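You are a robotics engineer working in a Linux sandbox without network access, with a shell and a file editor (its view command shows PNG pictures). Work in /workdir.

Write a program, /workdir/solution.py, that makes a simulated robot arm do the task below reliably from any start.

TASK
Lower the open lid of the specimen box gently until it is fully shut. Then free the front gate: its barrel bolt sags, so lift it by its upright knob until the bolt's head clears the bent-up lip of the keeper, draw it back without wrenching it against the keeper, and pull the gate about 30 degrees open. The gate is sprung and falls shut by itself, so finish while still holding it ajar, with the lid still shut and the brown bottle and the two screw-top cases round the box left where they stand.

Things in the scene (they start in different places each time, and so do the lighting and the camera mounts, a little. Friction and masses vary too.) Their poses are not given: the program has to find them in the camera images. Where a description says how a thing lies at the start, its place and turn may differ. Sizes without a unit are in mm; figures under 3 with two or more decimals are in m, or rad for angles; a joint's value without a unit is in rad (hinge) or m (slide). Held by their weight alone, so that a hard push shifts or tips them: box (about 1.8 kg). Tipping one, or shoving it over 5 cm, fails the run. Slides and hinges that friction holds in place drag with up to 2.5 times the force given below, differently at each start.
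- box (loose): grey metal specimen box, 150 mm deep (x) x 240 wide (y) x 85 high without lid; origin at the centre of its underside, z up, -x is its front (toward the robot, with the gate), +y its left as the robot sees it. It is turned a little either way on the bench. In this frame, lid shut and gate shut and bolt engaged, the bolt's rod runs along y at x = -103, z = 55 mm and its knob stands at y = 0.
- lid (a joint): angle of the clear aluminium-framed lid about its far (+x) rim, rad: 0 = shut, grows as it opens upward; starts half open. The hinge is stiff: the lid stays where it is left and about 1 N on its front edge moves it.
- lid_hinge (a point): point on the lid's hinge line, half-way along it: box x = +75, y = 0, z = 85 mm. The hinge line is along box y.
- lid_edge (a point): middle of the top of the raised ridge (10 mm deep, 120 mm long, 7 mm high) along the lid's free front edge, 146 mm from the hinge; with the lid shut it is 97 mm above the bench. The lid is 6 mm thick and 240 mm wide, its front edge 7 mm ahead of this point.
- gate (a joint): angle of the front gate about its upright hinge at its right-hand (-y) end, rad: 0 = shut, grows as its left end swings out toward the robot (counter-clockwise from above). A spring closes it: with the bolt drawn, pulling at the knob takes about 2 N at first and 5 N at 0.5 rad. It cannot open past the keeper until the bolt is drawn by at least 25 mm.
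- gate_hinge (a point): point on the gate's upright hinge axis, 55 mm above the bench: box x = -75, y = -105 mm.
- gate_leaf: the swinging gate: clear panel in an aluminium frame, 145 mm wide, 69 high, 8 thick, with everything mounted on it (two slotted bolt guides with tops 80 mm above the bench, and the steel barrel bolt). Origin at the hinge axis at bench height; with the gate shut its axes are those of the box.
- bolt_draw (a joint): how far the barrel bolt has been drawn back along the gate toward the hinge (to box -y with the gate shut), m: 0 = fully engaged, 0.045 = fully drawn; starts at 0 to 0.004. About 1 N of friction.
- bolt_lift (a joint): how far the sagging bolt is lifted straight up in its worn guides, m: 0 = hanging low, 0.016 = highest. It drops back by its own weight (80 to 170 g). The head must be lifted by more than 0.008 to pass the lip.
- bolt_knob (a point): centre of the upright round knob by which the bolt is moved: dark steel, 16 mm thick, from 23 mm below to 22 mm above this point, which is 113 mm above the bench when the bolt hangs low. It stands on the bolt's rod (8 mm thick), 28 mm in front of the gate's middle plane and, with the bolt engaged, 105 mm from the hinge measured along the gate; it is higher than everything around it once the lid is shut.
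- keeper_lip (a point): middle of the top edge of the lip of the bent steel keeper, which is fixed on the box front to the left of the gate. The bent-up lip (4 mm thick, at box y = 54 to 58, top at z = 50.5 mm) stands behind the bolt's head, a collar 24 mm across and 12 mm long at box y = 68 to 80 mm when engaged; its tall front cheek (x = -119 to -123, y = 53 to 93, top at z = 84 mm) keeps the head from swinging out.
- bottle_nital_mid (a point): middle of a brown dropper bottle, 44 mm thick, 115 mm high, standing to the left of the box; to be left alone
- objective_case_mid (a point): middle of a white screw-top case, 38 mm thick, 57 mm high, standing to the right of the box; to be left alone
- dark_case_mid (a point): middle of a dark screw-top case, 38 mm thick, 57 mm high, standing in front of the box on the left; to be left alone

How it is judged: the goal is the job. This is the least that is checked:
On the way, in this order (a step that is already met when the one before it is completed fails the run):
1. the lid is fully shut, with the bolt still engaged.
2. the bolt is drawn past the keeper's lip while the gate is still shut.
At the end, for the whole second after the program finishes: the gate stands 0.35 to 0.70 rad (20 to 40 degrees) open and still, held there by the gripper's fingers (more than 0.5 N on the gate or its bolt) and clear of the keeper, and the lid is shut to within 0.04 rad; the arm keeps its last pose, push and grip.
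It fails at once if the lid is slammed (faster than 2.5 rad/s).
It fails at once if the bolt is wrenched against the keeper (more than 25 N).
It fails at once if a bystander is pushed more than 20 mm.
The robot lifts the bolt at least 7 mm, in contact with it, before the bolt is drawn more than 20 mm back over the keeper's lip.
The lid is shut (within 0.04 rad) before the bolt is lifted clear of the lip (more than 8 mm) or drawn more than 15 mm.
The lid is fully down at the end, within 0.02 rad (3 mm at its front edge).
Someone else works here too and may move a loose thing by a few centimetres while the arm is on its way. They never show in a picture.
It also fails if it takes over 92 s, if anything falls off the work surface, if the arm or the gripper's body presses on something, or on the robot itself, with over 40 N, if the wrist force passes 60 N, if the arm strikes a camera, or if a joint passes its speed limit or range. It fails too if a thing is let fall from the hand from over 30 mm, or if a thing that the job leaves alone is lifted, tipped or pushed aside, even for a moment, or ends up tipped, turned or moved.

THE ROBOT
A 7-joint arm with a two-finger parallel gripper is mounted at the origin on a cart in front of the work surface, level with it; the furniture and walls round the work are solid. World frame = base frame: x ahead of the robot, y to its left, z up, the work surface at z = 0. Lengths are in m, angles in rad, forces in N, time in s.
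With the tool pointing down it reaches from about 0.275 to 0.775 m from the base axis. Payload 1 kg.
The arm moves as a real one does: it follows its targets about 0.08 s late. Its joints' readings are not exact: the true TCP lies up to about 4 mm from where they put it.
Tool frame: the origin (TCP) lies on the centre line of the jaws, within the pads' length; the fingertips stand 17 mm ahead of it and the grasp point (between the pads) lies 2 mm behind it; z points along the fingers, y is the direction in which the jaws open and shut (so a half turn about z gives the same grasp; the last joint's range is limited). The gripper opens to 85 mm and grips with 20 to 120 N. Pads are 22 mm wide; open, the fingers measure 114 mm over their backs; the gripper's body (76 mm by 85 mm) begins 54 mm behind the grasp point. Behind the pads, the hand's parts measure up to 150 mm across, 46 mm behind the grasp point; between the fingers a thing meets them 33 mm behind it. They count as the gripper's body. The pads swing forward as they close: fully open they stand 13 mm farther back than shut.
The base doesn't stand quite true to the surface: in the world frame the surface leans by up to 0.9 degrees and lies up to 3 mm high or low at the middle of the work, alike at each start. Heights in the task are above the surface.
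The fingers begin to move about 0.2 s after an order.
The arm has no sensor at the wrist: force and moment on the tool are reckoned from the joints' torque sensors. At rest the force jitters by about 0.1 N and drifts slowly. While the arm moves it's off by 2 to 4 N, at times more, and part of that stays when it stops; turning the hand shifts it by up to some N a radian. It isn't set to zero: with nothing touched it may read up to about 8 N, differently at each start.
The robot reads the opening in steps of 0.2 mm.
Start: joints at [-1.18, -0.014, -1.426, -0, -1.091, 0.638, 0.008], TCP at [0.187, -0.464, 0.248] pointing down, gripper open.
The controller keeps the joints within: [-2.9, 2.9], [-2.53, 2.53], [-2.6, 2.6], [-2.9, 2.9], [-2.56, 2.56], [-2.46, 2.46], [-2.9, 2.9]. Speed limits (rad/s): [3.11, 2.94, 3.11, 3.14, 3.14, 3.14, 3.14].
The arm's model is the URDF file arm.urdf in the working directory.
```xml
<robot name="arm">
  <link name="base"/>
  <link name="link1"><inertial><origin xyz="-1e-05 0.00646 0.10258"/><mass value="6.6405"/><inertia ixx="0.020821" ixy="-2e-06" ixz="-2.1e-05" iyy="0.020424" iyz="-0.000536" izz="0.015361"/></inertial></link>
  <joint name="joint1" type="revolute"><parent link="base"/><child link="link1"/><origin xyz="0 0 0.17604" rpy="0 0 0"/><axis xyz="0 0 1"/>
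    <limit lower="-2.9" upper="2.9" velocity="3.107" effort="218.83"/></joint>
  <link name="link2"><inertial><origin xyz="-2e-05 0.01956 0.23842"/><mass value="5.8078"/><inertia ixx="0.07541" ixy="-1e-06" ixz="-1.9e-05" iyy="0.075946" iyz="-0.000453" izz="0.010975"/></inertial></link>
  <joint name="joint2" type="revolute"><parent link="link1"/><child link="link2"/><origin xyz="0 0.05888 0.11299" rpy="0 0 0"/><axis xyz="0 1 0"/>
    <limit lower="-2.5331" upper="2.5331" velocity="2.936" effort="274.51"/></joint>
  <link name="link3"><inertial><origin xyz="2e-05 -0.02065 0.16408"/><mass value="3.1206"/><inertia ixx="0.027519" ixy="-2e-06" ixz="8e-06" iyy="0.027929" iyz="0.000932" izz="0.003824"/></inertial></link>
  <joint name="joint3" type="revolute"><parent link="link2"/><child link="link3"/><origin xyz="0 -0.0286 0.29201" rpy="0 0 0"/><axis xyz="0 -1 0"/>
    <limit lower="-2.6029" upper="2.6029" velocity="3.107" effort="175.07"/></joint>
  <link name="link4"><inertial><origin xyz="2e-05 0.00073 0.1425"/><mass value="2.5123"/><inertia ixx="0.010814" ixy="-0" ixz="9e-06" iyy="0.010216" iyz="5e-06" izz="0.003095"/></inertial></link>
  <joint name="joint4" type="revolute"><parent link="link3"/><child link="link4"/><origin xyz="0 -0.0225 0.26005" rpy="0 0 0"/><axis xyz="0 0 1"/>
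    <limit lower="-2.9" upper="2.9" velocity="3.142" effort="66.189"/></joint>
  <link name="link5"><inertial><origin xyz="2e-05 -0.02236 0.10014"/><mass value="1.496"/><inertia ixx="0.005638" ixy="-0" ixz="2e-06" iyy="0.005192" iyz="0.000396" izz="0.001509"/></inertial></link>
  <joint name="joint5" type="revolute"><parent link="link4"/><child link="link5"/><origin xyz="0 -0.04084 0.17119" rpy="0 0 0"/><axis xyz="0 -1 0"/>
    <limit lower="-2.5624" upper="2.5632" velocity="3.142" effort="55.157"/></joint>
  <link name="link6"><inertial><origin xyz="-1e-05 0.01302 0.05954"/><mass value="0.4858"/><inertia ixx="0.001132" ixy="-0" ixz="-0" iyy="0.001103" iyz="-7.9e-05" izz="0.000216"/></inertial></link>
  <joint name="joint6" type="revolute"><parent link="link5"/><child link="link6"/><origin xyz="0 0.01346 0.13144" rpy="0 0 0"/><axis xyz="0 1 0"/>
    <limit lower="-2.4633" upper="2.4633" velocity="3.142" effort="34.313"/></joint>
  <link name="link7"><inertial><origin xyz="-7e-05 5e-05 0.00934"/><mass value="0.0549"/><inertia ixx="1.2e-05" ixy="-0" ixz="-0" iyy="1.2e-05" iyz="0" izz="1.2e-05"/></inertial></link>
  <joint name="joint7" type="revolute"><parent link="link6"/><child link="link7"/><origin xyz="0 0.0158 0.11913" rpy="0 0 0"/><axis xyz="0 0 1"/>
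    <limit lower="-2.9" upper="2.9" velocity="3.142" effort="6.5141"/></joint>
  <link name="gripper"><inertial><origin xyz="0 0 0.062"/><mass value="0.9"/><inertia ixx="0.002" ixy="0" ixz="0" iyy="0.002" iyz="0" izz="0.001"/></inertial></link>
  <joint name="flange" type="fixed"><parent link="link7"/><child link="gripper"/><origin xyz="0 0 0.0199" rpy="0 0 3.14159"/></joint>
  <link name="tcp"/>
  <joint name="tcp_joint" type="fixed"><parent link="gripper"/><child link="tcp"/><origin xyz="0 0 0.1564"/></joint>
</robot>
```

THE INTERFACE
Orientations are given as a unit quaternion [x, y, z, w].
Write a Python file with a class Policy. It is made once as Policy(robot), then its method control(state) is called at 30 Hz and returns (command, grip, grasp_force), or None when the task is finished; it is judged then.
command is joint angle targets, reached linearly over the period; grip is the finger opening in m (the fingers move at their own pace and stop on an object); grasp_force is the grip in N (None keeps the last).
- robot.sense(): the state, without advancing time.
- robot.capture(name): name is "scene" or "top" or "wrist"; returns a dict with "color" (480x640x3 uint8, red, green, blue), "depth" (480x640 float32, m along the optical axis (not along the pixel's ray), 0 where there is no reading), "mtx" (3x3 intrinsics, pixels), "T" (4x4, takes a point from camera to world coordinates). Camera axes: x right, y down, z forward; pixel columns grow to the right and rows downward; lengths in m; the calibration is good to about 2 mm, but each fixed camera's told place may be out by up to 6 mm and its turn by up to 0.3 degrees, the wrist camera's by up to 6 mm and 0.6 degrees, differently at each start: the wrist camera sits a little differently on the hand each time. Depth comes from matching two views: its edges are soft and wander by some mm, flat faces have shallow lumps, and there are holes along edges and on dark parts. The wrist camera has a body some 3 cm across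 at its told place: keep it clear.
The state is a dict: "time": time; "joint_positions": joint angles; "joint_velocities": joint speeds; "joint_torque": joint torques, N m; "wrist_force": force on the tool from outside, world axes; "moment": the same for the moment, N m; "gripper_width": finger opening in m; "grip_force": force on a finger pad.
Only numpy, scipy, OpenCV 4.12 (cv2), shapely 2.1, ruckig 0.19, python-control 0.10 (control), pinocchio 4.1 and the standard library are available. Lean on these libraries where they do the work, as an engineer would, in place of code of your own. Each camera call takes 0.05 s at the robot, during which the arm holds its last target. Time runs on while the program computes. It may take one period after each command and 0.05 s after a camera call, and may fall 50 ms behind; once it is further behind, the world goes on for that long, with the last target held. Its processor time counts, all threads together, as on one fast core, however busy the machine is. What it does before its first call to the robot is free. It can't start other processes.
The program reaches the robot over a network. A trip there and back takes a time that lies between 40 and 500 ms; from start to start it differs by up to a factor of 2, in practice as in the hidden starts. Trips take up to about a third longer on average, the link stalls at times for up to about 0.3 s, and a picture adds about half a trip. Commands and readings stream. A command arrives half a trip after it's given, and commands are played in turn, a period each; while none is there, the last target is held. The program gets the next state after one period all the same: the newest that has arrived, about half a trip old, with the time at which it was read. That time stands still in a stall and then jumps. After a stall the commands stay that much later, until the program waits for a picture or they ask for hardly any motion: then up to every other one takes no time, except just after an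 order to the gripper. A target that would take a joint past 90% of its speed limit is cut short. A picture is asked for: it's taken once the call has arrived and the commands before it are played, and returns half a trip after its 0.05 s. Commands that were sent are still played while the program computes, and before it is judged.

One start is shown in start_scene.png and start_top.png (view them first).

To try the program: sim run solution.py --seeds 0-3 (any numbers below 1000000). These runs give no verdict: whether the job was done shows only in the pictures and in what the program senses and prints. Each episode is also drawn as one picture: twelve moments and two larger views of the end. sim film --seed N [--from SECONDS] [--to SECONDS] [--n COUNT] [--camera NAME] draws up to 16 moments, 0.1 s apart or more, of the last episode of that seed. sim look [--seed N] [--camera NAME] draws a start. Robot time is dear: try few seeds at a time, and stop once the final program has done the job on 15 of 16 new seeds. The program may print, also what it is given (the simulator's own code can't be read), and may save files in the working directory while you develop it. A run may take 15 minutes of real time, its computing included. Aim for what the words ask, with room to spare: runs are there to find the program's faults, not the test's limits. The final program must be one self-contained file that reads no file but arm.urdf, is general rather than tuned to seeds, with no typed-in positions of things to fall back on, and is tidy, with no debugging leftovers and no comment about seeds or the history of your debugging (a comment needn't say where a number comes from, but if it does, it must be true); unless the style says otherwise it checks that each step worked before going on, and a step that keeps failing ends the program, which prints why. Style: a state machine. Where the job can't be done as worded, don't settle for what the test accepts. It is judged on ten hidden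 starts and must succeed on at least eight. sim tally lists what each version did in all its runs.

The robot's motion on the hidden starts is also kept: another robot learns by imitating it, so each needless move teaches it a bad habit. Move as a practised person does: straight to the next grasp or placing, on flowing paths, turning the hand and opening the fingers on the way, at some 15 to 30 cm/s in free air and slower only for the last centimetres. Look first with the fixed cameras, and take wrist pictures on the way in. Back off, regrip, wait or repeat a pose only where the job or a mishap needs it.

View /workdir/start_scene.png

View /workdir/start_top.png

```bash
cd /workdir; ls -la; sim --help; sim run --help; sim look --help; sim film --help; nproc; python -V; cat arm.urdf | head -5
```

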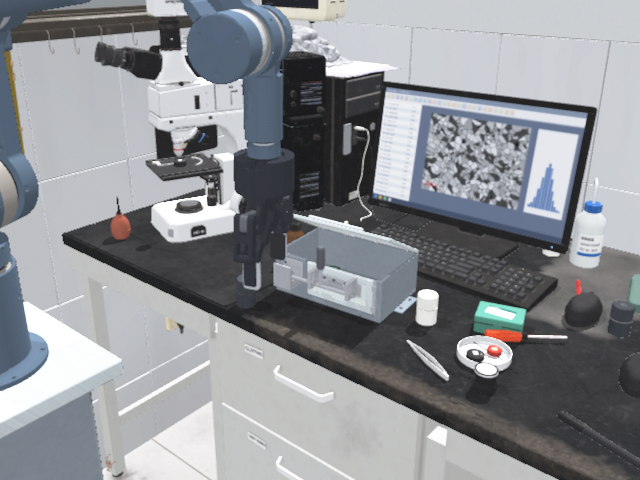

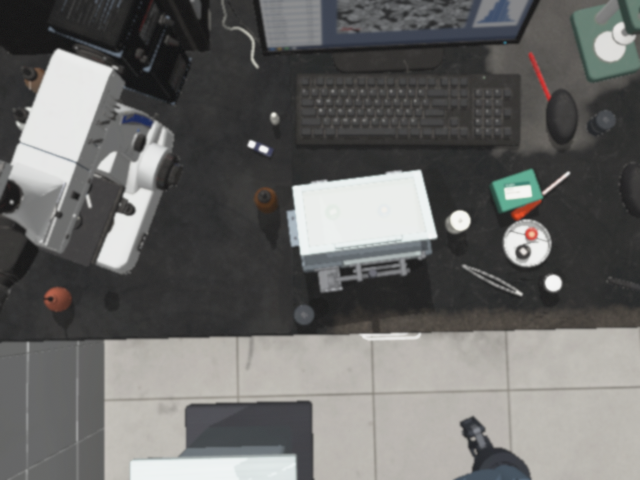

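```text
total 744
drwxr-xr-x  3 agent agent   4096 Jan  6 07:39 .
drwxr-xr-x 23 root  root    4096 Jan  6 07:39 ..
-rw-r--r--  1 agent agent   3490 Jan  1  1970 arm.urdf
drwxr-xr-x  2 agent agent   4096 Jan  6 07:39 pics
-rw-r--r--  1 agent agent 412983 Jan  1  1970 start_scene.png
-rw-r--r--  1 agent agent 331448 Jan  1  1970 start_top.png
usage: sim [-h] {run,look,film,tally} ...

positional arguments:
  {run,look,film,tally}

options:
  -h, --help            show this help message and exit
usage: sim run [-h] [--seeds SEEDS] [--film] program

positional arguments:
  program

options:
  -h, --help     show this help message and exit
  --seeds SEEDS
  --film
usage: sim look [-h] [--seed SEED] [--camera CAMERA]

options:
  -h, --help       show this help message and exit
  --seed SEED
  --camera CAMERA
usage: sim film [-h] [--seed SEED] [--from START] [--to STOP] [--n N]
                [--camera CAMERA]

options:
  -h, --help       show this help message and exit
  --seed SEED
  --from START
  --to STOP
  --n N
  --camera CAMERA
4
Python 3.13.15
<robot name="arm">
  <link name="base"/>
  <link name="link1"><inertial><origin xyz="-1e-05 0.00646 0.10258"/><mass value="6.6405"/><inertia ixx="0.020821" ixy="-2e-06" ixz="-2.1e-05" iyy="0.020424" iyz="-0.000536" izz="0.015361"/></inertial></link>
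  <joint name="joint1" type="revolute"><parent link="base"/><child link="link1"/><origin xyz="0 0 0.17604" rpy="0 0 0"/><axis xyz="0 0 1"/>
    <limit lower="-2.9" upper="2.9" velocity="3.107" effort="218.83"/></joint>
```

```bash
cd /workdir; mkdir -p dev data; cat > dev/grab.py <<'E'
import numpy as np, pickle, time, os
class Policy:
    def __init__(s, robot):
        s.r=robot; s.n=0
    def control(s, st):
        if s.n==0:
            d={'st':st}
            print(st)
            for c in ('top','scene','wrist'):
                d[c]=s.r.capture(c); print(c, s.r.sense()['time'], d[c]['T'].round(3), d[c]['mtx'].round(1))
            k=len(os.listdir('data'))
            pickle.dump(d,open(f'data/g{k}.pkl','wb'))
        s.n+=1
        if s.n>3: return None
        return st['joint_positions'],0.085,None
E
sim run dev/grab.py --seeds 0-5; ls data pics; python -c "import matplotlib; print('mpl')"
```

```text
seed 0: ran (3.43 s)
  peaks (forces smoothed over 0.04 s; joint_speed as a share of its limit): {'wrist_N': 0.02, 'joint_speed': 0.0}
  printed:
    {'time': 0.0, 'joint_positions': array([-1.18040816e+00, -1.37591956e-02, -1.42674894e+00,  6.20537500e-05,
           -1.09149411e+00,  6.38368302e-01,  7.62375000e-03]), 'joint_velocities': array([-0.00094671, -0.00033706, -0.00069463, -0.00023025,  0.00065249,
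            0.00142395, -0.00017133]), 'joint_torque': array([ -1.63390779, -36.62546942,  30.77137172,  -2.08606461,
             2.61748311,  -0.32671546,   0.09280641]), 'wrist_force': array([ 2.00030098,  1.81832055, -2.91643026]), 'moment': array([ 0.29138864, -0.2024868 ,  0.07280274]), 'grip_force': 0.0, 'gripper_width': 0.085462}
    top 0.4083 [[ 0.003 -0.995  0.104  0.422]
     [-1.    -0.002  0.009 -0.221]
     [-0.009 -0.104 -0.995  1.446]
     [ 0.     0.     0.     1.   ]] [[736.8   0.  326.2]
     [  0.  736.8 249.8]
     [  0.    0.    1. ]]
    scene 1.0333 [[ 0.632 -0.291  0.718 -0.386]
     [-0.774 -0.195  0.602 -1.014]
     [-0.036 -0.937 -0.349  0.584]
     [ 0.     0.     0.     1.   ]] [[653.8   0.  308.1]
     [  0.  653.8 222.9]
     [  0.    0.    1. ]]
    wrist 1.65 [[-0.927 -0.358 -0.11   0.224]
     [-0.374  0.887  0.272 -0.529]
     [ 0.     0.293 -0.956  0.374]
     [ 0.     0.     0.     1.   ]] [[416.6   0.  318.8]
     [  0.  416.6 240.1]
     [  0.    0.    1. ]]
seed 1: ran (3.66 s)
  peaks (forces smoothed over 0.04 s; joint_speed as a share of its limit): {'wrist_N': 0.02, 'joint_speed': 0.0}
  printed:
    {'time': 0.0, 'joint_positions': array([-1.18039295e+00, -1.37452584e-02, -1.42677015e+00,  4.69160974e-05,
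           -1.09148982e+00,  6.38408528e-01,  7.59369079e-03]), 'joint_velocities': array([-8.25707122e-04, -2.97587551e-05,  8.84090248e-04,  4.85599672e-04,
            7.56355837e-04,  7.95850730e-04,  6.57409569e-05]), 'joint_torque': array([ 4.87136059e-01, -3.57709740e+01,  2.88404682e+01, -6.94381932e-01,
            1.34513086e+00,  4.06431465e-01, -3.19058294e-02]), 'wrist_force': array([-0.28902632, -3.17815224, -0.79102027]), 'moment': array([-0.01414603,  0.00696548, -0.04635586]), 'grip_force': 0.0, 'gripper_width': 0.085462}
    top 0.4417 [[-0.019 -0.997  0.08   0.422]
     [-1.     0.02   0.004 -0.232]
     [-0.005 -0.08  -0.997  1.441]
     [ 0.     0.     0.     1.   ]] [[736.8   0.  326.2]
     [  0.  736.8 249.8]
     [  0.    0.    1. ]]
    scene 1.1417 [[ 0.637 -0.274  0.72  -0.37 ]
     [-0.771 -0.216  0.6   -0.996]
     [-0.009 -0.937 -0.348  0.587]
     [ 0.     0.     0.     1.   ]] [[653.8   0.  308.1]
     [  0.  653.8 222.9]
     [  0.    0.    1. ]]
    wrist 1.8083 [[-0.927 -0.358 -0.11   0.224]
     [-0.374  0.887  0.272 -0.529]
     [ 0.     0.293 -0.956  0.374]
     [ 0.     0.     0.     1.   ]] [[416.6   0.  318.8]
     [  0.  416.6 240.1]
     [  0.    0.    1. ]]
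seed 2: ran (3.78 s)
  peaks (forces smoothed over 0.04 s; joint_speed as a share of its limit): {'wrist_N': 0.02, 'joint_speed': 0.0}
  printed:
    {'time': 0.0, 'joint_positions': array([-1.18037248e+00, -1.37447379e-02, -1.42676037e+00,  6.06355857e-05,
           -1.09150636e+00,  6.38420728e-01,  7.60382584e-03]), 'joint_velocities': array([ 0.00039659,  0.00030039,  0.00048656, -0.0008335 ,  0.00065421,
            0.00037364, -0.00019004]), 'joint_torque': array([-2.07414444e-01, -3.64908114e+01,  3.03633105e+01, -1.31822605e+00,
            2.18569045e+00,  1.62130645e-02, -4.51404817e-03]), 'wrist_force': array([-0.1676728 , -0.02327835, -2.8872735 ]), 'moment': array([ 0.06397776, -0.21533889, -0.00397313]), 'grip_force': 0.0, 'gripper_width': 0.085462}
    top 0.4833 [[-0.029 -0.994  0.101  0.408]
     [-0.999  0.031  0.013 -0.24 ]
     [-0.016 -0.101 -0.995  1.47 ]
     [ 0.     0.     0.     1.   ]] [[736.8   0.  326.2]
     [  0.  736.8 249.8]
     [  0.    0.    1. ]]
    scene 1.1917 [[ 0.639 -0.274  0.719 -0.391]
     [-0.769 -0.225  0.598 -1.014]
     [-0.002 -0.935 -0.354  0.593]
     [ 0.     0.     0.     1.   ]] [[653.8   0.  308.1]
     [  0.  653.8 222.9]
     [  0.    0.    1. ]]
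    wrist 1.8917 [[-0.927 -0.358 -0.11   0.224]
     [-0.374  0.887  0.272 -0.529]
     [ 0.     0.293 -0.956  0.374]
     [ 0.     0.     0.     1.   ]] [[416.6   0.  318.8]
     [  0.  416.6 240.1]
     [  0.    0.    1. ]]
seed 3: ran (3.18 s)
  peaks (forces smoothed over 0.04 s; joint_speed as a share of its limit): {'wrist_N': 0.02, 'joint_speed': 0.0}
  printed:
    {'time': 0.0, 'joint_positions': array([-1.18038723e+00, -1.37474742e-02, -1.42677555e+00,  5.89073320e-05,
           -1.09146935e+00,  6.38400514e-01,  7.60862127e-03]), 'joint_velocities': array([-3.53429527e-05,  4.63704780e-04, -1.72623845e-04, -6.40839153e-04,
            2.53312470e-04, -3.35727714e-04, -2.97952979e-04]), 'joint_torque': array([-1.11157069e+00, -3.39747227e+01,  2.79454660e+01, -1.58387420e+00,
            1.85898018e+00,  7.94761765e-03,  7.94336454e-02]), 'wrist_force': array([1.29748665, 0.95226957, 1.99135246]), 'moment': array([-0.02131858, -0.09984368,  0.0550194 ]), 'grip_force': 0.0, 'gripper_width': 0.085462}
    top 0.3917 [[-0.012 -0.996  0.087  0.424]
     [-1.     0.014  0.013 -0.24 ]
     [-0.014 -0.087 -0.996  1.465]
     [ 0.     0.     0.     1.   ]] [[736.8   0.  326.2]
     [  0.  736.8 249.8]
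     [  0.    0.    1. ]]
    scene 0.9083 [[ 0.657 -0.25   0.711 -0.381]
     [-0.754 -0.244  0.61  -1.003]
     [ 0.02  -0.937 -0.349  0.597]
     [ 0.     0.     0.     1.   ]] [[653.8   0.  308.1]
     [  0.  653.8 222.9]
     [  0.    0.    1. ]]
    wrist 1.425 [[-0.927 -0.358 -0.11   0.224]
     [-0.374  0.887  0.272 -0.529]
     [ 0.     0.293 -0.956  0.374]
     [ 0.     0.     0.     1.   ]] [[416.6   0.  318.8]
     [  0.  416.6 240.1]
     [  0.    0.    1. ]]
seed 4: ran (3.79 s)
  peaks (forces smoothed over 0.04 s; joint_speed as a share of its limit): {'wrist_N': 0.02, 'joint_speed': 0.0}
  printed:
    {'time': 0.0, 'joint_positions': array([-1.18038937e+00, -1.37446181e-02, -1.42676466e+00,  7.11014684e-05,
           -1.09148664e+00,  6.38399478e-01,  7.57561961e-03]), 'joint_velocities': array([-3.58482182e-04, -3.61820328e-04, -3.89212332e-04, -3.50931675e-05,
            5.70673698e-04,  1.99497805e-06, -3.00098440e-04]), 'joint_torque': array([  1.74950444, -35.47431707,  29.46111316,   0.6361008 ,
             2.19013706,  -0.08725709,   0.18834367]), 'wrist_force': array([-4.31501475, -1.23190903, -0.80456444]), 'moment': array([-0.20509296,  0.61117019,  0.20466375]), 'grip_force': 0.0, 'gripper_width': 0.085462}
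    top 0.5 [[-0.033 -0.994  0.106  0.424]
     [-0.999  0.033  0.002 -0.233]
     [-0.005 -0.106 -0.994  1.438]
     [ 0.     0.     0.     1.   ]] [[736.8   0.  326.2]
     [  0.  736.8 249.8]
     [  0.    0.    1. ]]
    scene 1.1917 [[ 0.635 -0.288  0.717 -0.375]
     [-0.772 -0.236  0.59  -0.992]
     [-0.001 -0.928 -0.372  0.609]
     [ 0.     0.     0.     1.   ]] [[653.8   0.  308.1]
     [  0.  653.8 222.9]
     [  0.    0.    1. ]]
    wrist 1.95 [[-0.927 -0.358 -0.11   0.224]
     [-0.374  0.887  0.272 -0.529]
     [ 0.     0.293 -0.956  0.374]
     [ 0.     0.     0.     1.   ]] [[416.6   0.  318.8]
     [  0.  416.6 240.1]
     [  0.    0.    1. ]]
seed 5: ran (4.32 s)
  peaks (forces smoothed over 0.04 s; joint_speed as a share of its limit): {'wrist_N': 0.02, 'joint_speed': 0.0}
  printed:
    {'time': 0.0, 'joint_positions': array([-1.18038609e+00, -1.37607436e-02, -1.42676861e+00,  3.57157827e-05,
           -1.09148376e+00,  6.38380369e-01,  7.57101353e-03]), 'joint_velocities': array([-0.0005251 , -0.00072786,  0.0002423 , -0.00024315,  0.00061805,
           -0.00087588, -0.00077986]), 'joint_torque': array([  0.39246909, -35.05761393,  28.46198388,  -0.40080879,
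             1.09351111,   0.75167345,  -0.10622536]), 'wrist_force': array([-0.42681237, -1.83201829, -0.66299346]), 'moment': array([-0.67561538,  0.20593967, -0.12704193]), 'grip_force': 0.0, 'gripper_width': 0.085462}
    top 0.6083 [[-0.02  -0.993  0.112  0.399]
     [-1.     0.021  0.006 -0.234]
     [-0.009 -0.112 -0.994  1.468]
     [ 0.     0.     0.     1.   ]] [[736.8   0.  326.2]
     [  0.  736.8 249.8]
     [  0.    0.    1. ]]
    scene 1.55 [[ 0.628 -0.269  0.73  -0.379]
     [-0.778 -0.196  0.597 -0.986]
     [-0.018 -0.943 -0.332  0.586]
     [ 0.     0.     0.     1.   ]] [[653.8   0.  308.1]
     [  0.  653.8 222.9]
     [  0.    0.    1. ]]
    wrist 2.3583 [[-0.927 -0.358 -0.11   0.224]
     [-0.374  0.887  0.272 -0.529]
     [ 0.     0.293 -0.956  0.374]
     [ 0.     0.     0.     1.   ]] [[416.6   0.  318.8]
     [  0.  416.6 240.1]
     [  0.    0.    1. ]]
seed 0 drawn, picture: /workdir/pics/film_6_0.png
seed 1 drawn, picture: /workdir/pics/film_6_1.png
seed 2 drawn, picture: /workdir/pics/film_6_2.png
seed 3 drawn, picture: /workdir/pics/film_6_3.png
seed 4 drawn, picture: /workdir/pics/film_6_4.png
seed 5 drawn, picture: /workdir/pics/film_6_5.png
6 run
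data:
g0.pkl
g1.pkl
g2.pkl
g3.pkl
g4.pkl
g5.pkl

pics:
film_6_0.png
film_6_1.png
film_6_2.png
film_6_3.png
film_6_4.png
film_6_5.png
mpl
```

```bash
cd /workdir; cat > dev/v.py <<'E'
import pickle,numpy as np,cv2,matplotlib; matplotlib.use('Agg'); import matplotlib.pyplot as plt
def cloud(c):
    d=c['depth'];K=c['mtx'];v,u=np.mgrid[:480,:640]
    P=np.stack([(u-K[0,2])/K[0,0]*d,(v-K[1,2])/K[1,1]*d,d],-1)@c['T'][:3,:3].T+c['T'][:3,3]
    P[d==0]=np.nan
    return P
if __name__=='__main__':
  f,a=plt.subplots(6,4,figsize=(20,22))
  for k in range(6):
    d=pickle.load(open(f'data/g{k}.pkl','rb'))
    s=np.s_[120:350,220:500]
    a[k,0].imshow(d['top']['color'][s]);a[k,1].imshow(cloud(d['top'])[s][...,2],vmin=-.01,vmax=.2,cmap='turbo')
    s=np.s_[160:360,220:480]
    a[k,2].imshow(d['scene']['color'][s]);a[k,3].imshow(cloud(d['scene'])[s][...,2],vmin=-.01,vmax=.2,cmap='turbo')
  plt.tight_layout();plt.savefig('pics/a.png',dpi=90)
  cv2.imwrite('pics/w.png',d['wrist']['color'][...,::-1])
E
python dev/v.py
```

View /workdir/pics/a.png

View /workdir/pics/film_6_0.png

View /workdir/pics/w.png

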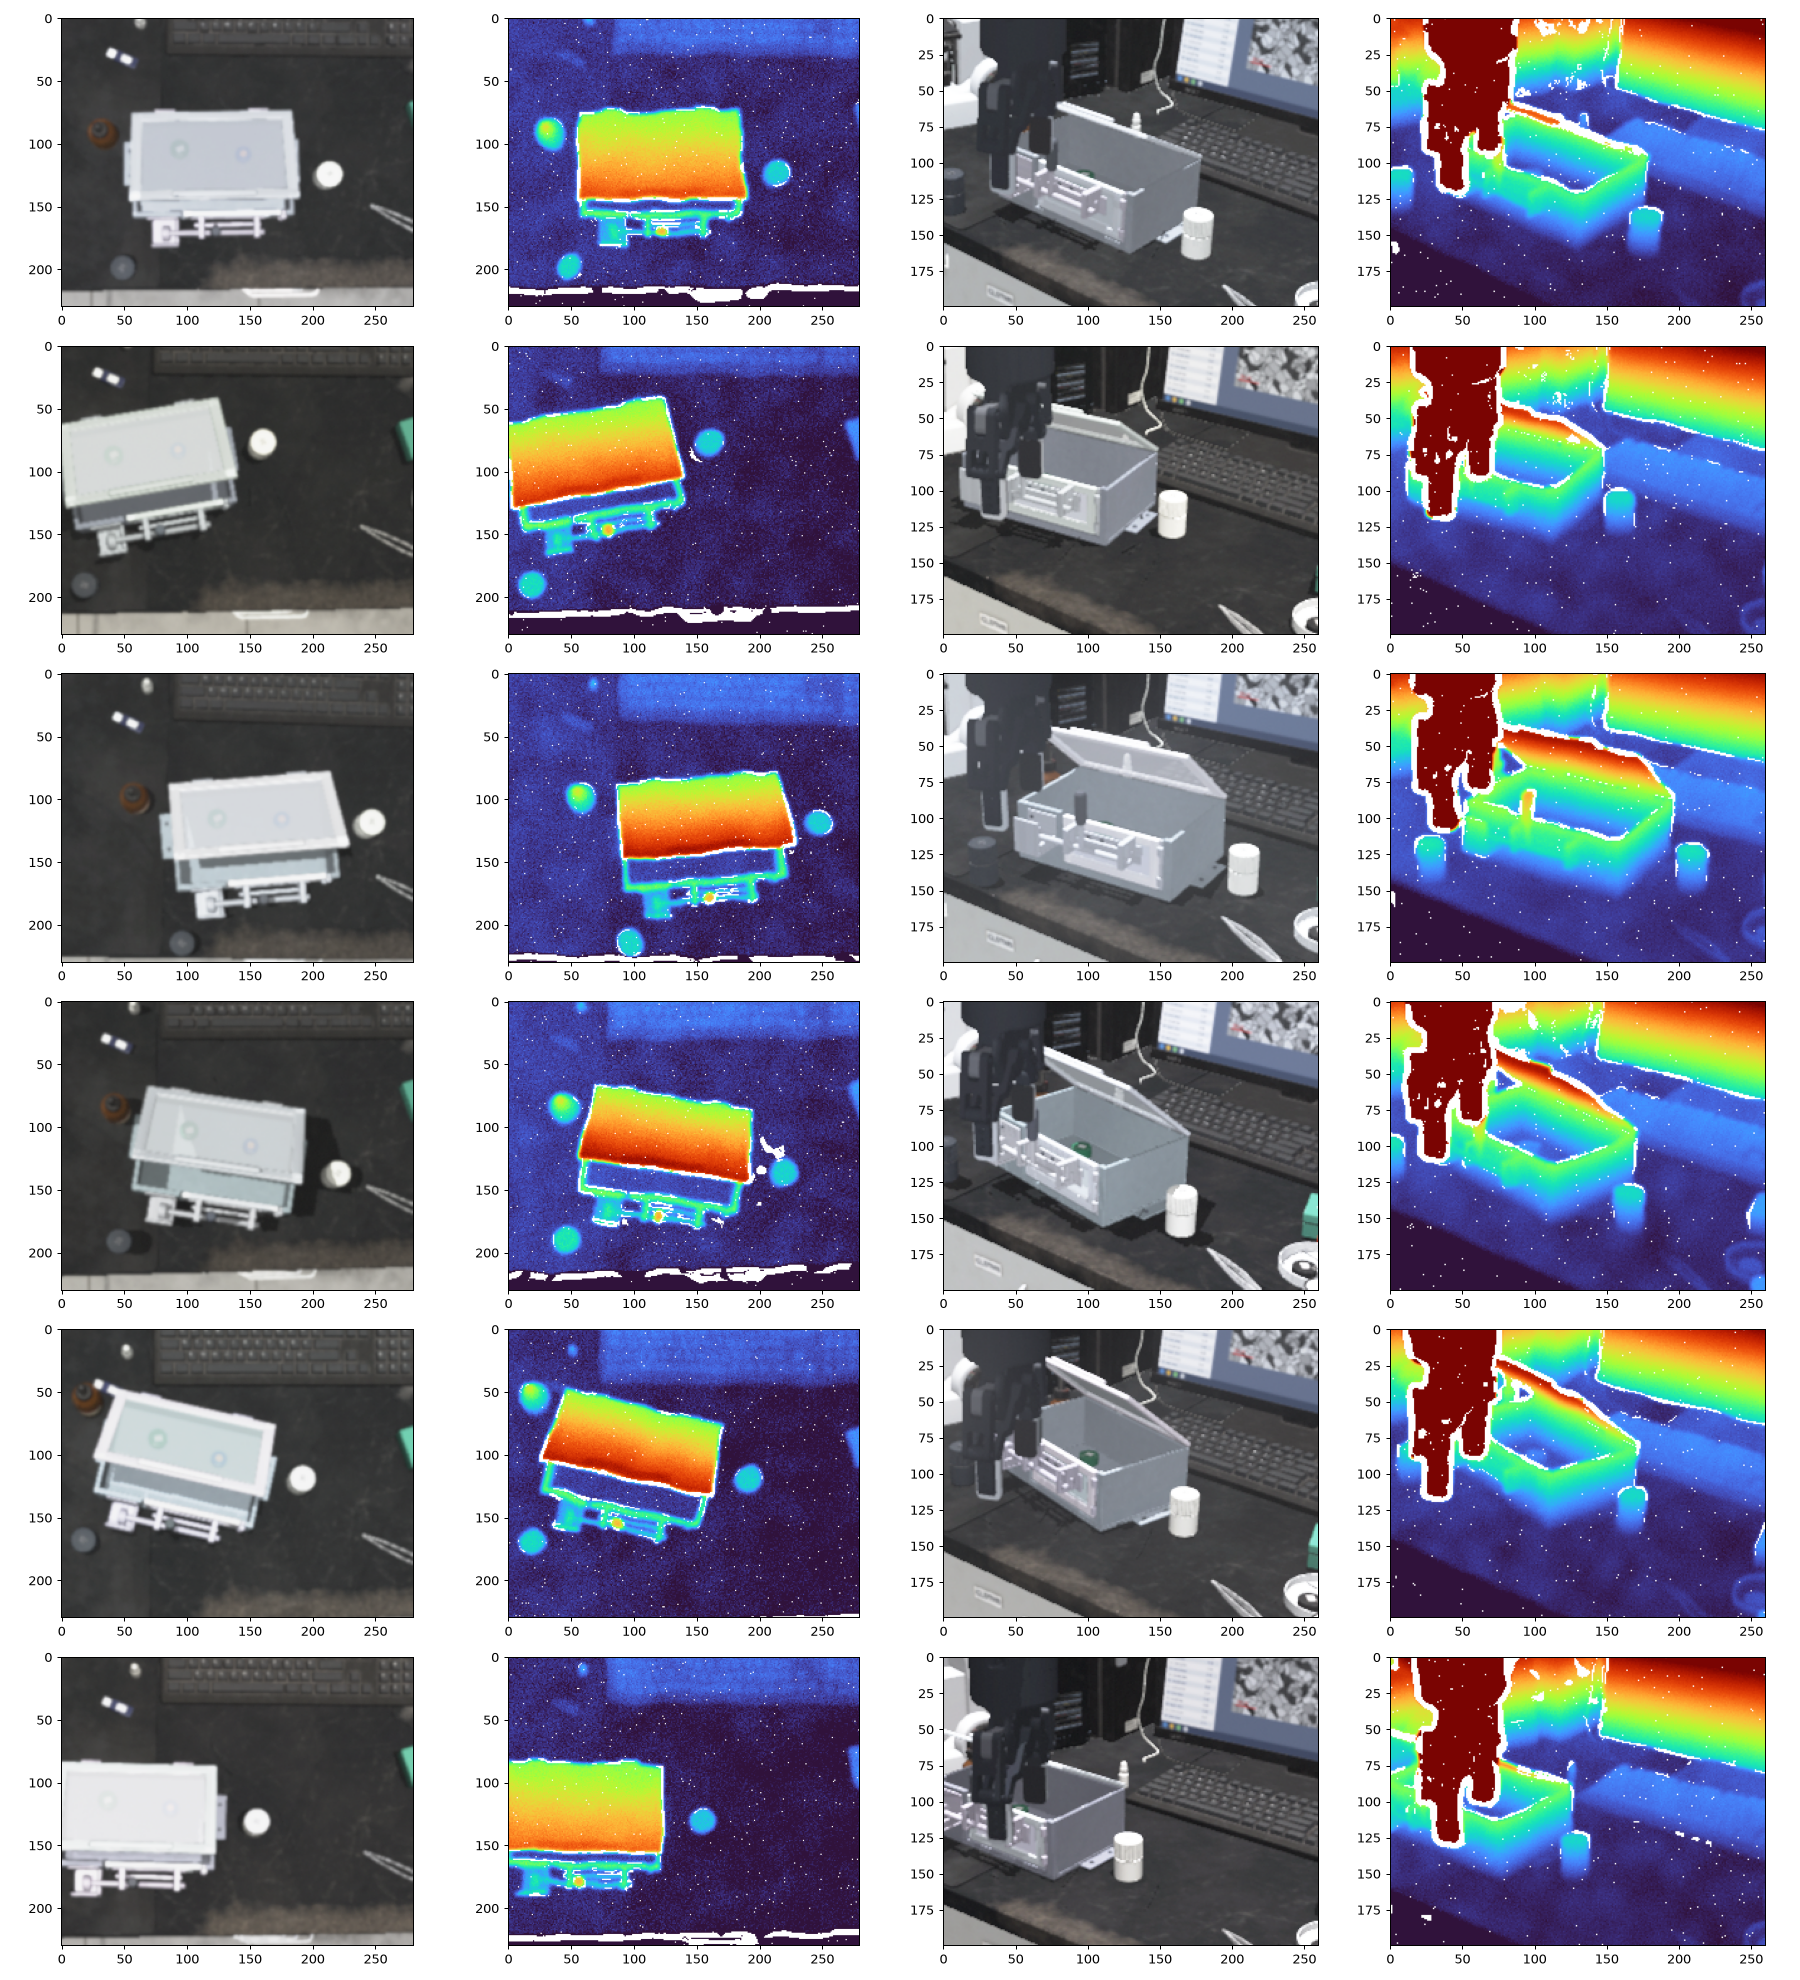

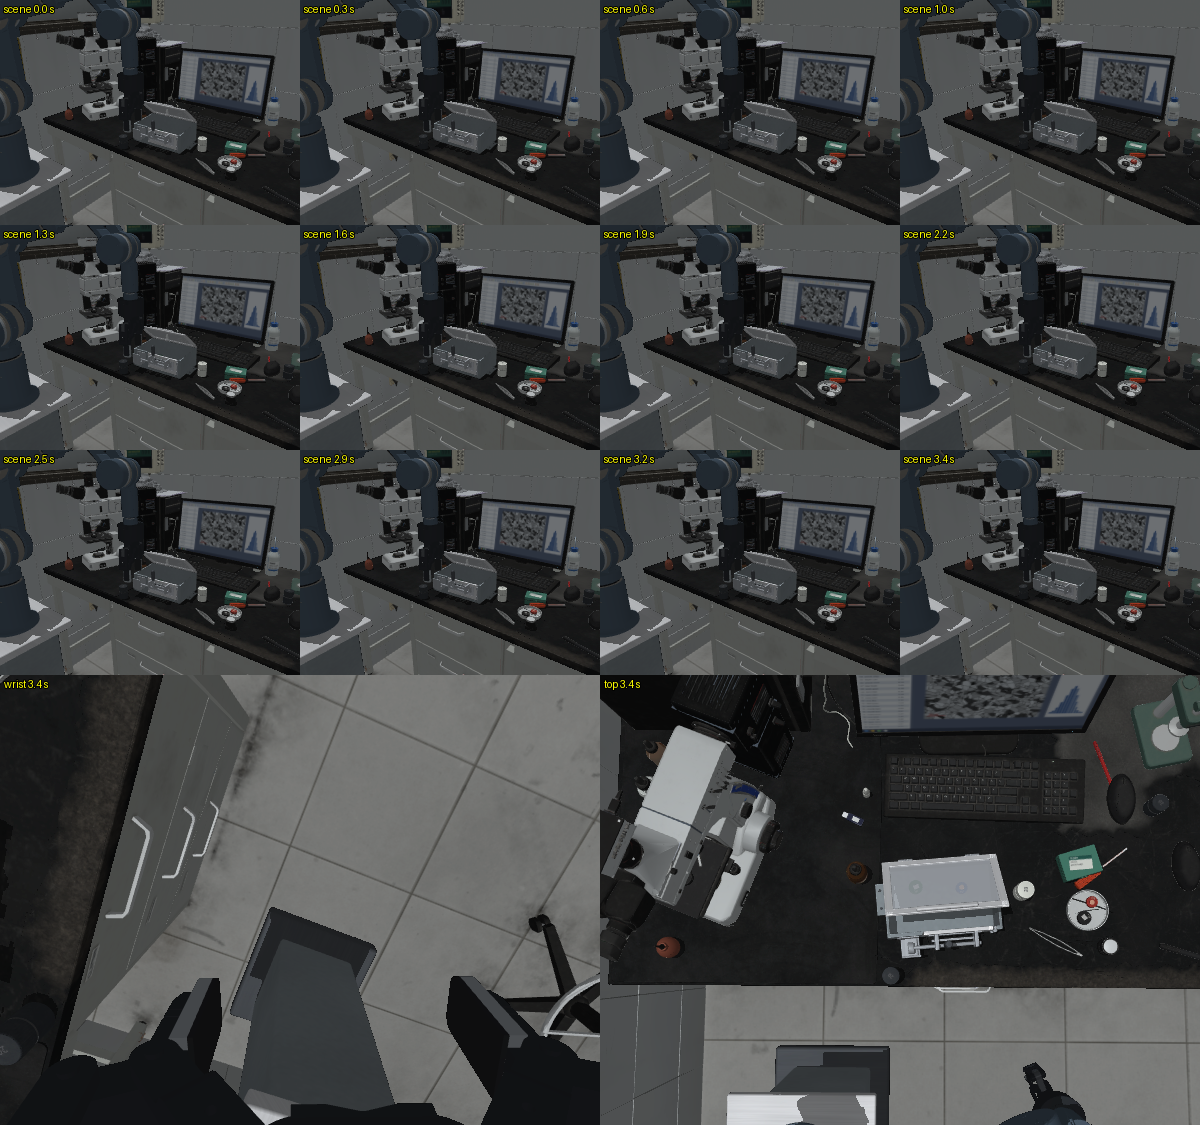

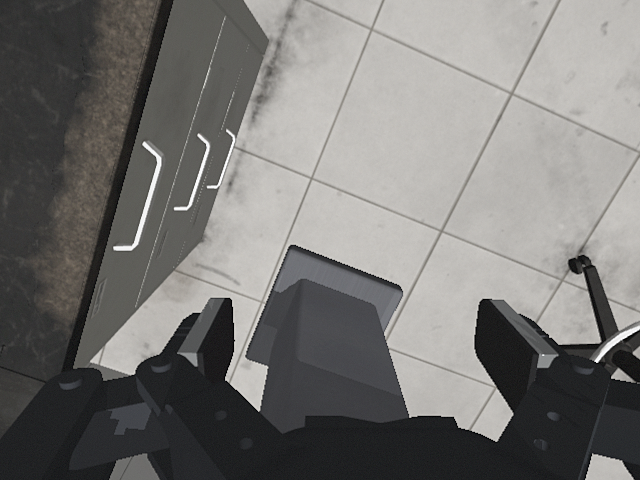

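```bash
cd /workdir; cat > dev/v2.py <<'E'
import sys; sys.path.insert(0,'dev')
from v import *
import pinocchio as pin
m=pin.buildModelFromUrdf('arm.urdf');D=m.createData();fid=m.getFrameId('tcp')
def fk(q):
    pin.framesForwardKinematics(m,D,q);return D.oMf[fid].homogeneous.copy()
if __name__=='__main__':
  f,a=plt.subplots(6,4,figsize=(22,22))
  for k in range(6):
    d=pickle.load(open(f'data/g{k}.pkl','rb'))
    T=fk(d['st']['joint_positions']); X=np.linalg.inv(T)@d['wrist']['T']
    if k<2: print(T.round(4),X.round(5))
    c=dict(d['wrist']);c['T']=X;P=cloud(c)*1000
    a[k,0].imshow(c['color'][240:]);a[k,1].imshow(P[240:,:,2],vmin=-60,vmax=20,cmap='turbo')
    Q=P.reshape(-1,3);Q=Q[(Q[:,2]<40)&(Q[:,2]>-45)]
    a[k,2].scatter(Q[:,1],Q[:,2],c=Q[:,0],s=1,vmin=-20,vmax=20,cmap='turbo');a[k,2].set_aspect(1);a[k,2].grid()
    a[k,3].scatter(Q[:,0],Q[:,2],c=Q[:,1],s=1,cmap='turbo');a[k,3].set_aspect(1);a[k,3].grid()
  plt.tight_layout();plt.savefig('pics/a.png',dpi=85)
E
python dev/v2.py
```

View /workdir/pics/a.png

```text
[[ 3.735e-01 -9.276e-01 -4.000e-04  1.867e-01]
 [-9.276e-01 -3.735e-01  1.200e-03 -4.635e-01]
 [-1.300e-03 -0.000e+00 -1.000e+00  2.477e-01]
 [ 0.000e+00  0.000e+00  0.000e+00  1.000e+00]] [[ 7.8000e-04 -9.5649e-01 -2.9176e-01  7.4330e-02]
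 [ 1.0000e+00  7.0000e-04  3.8000e-04 -1.0380e-02]
 [-1.6000e-04 -2.9176e-01  9.5649e-01 -1.2608e-01]
 [ 0.0000e+00  0.0000e+00  0.0000e+00  1.0000e+00]]
[[ 3.735e-01 -9.276e-01 -5.000e-04  1.867e-01]
 [-9.276e-01 -3.735e-01  1.200e-03 -4.635e-01]
 [-1.300e-03 -0.000e+00 -1.000e+00  2.477e-01]
 [ 0.000e+00  0.000e+00  0.000e+00  1.000e+00]] [[ 7.8000e-04 -9.5650e-01 -2.9173e-01  7.4330e-02]
 [ 1.0000e+00  7.0000e-04  3.7000e-04 -1.0380e-02]
 [-1.5000e-04 -2.9173e-01  9.5650e-01 -1.2608e-01]
 [ 0.0000e+00  0.0000e+00  0.0000e+00  1.0000e+00]]
```

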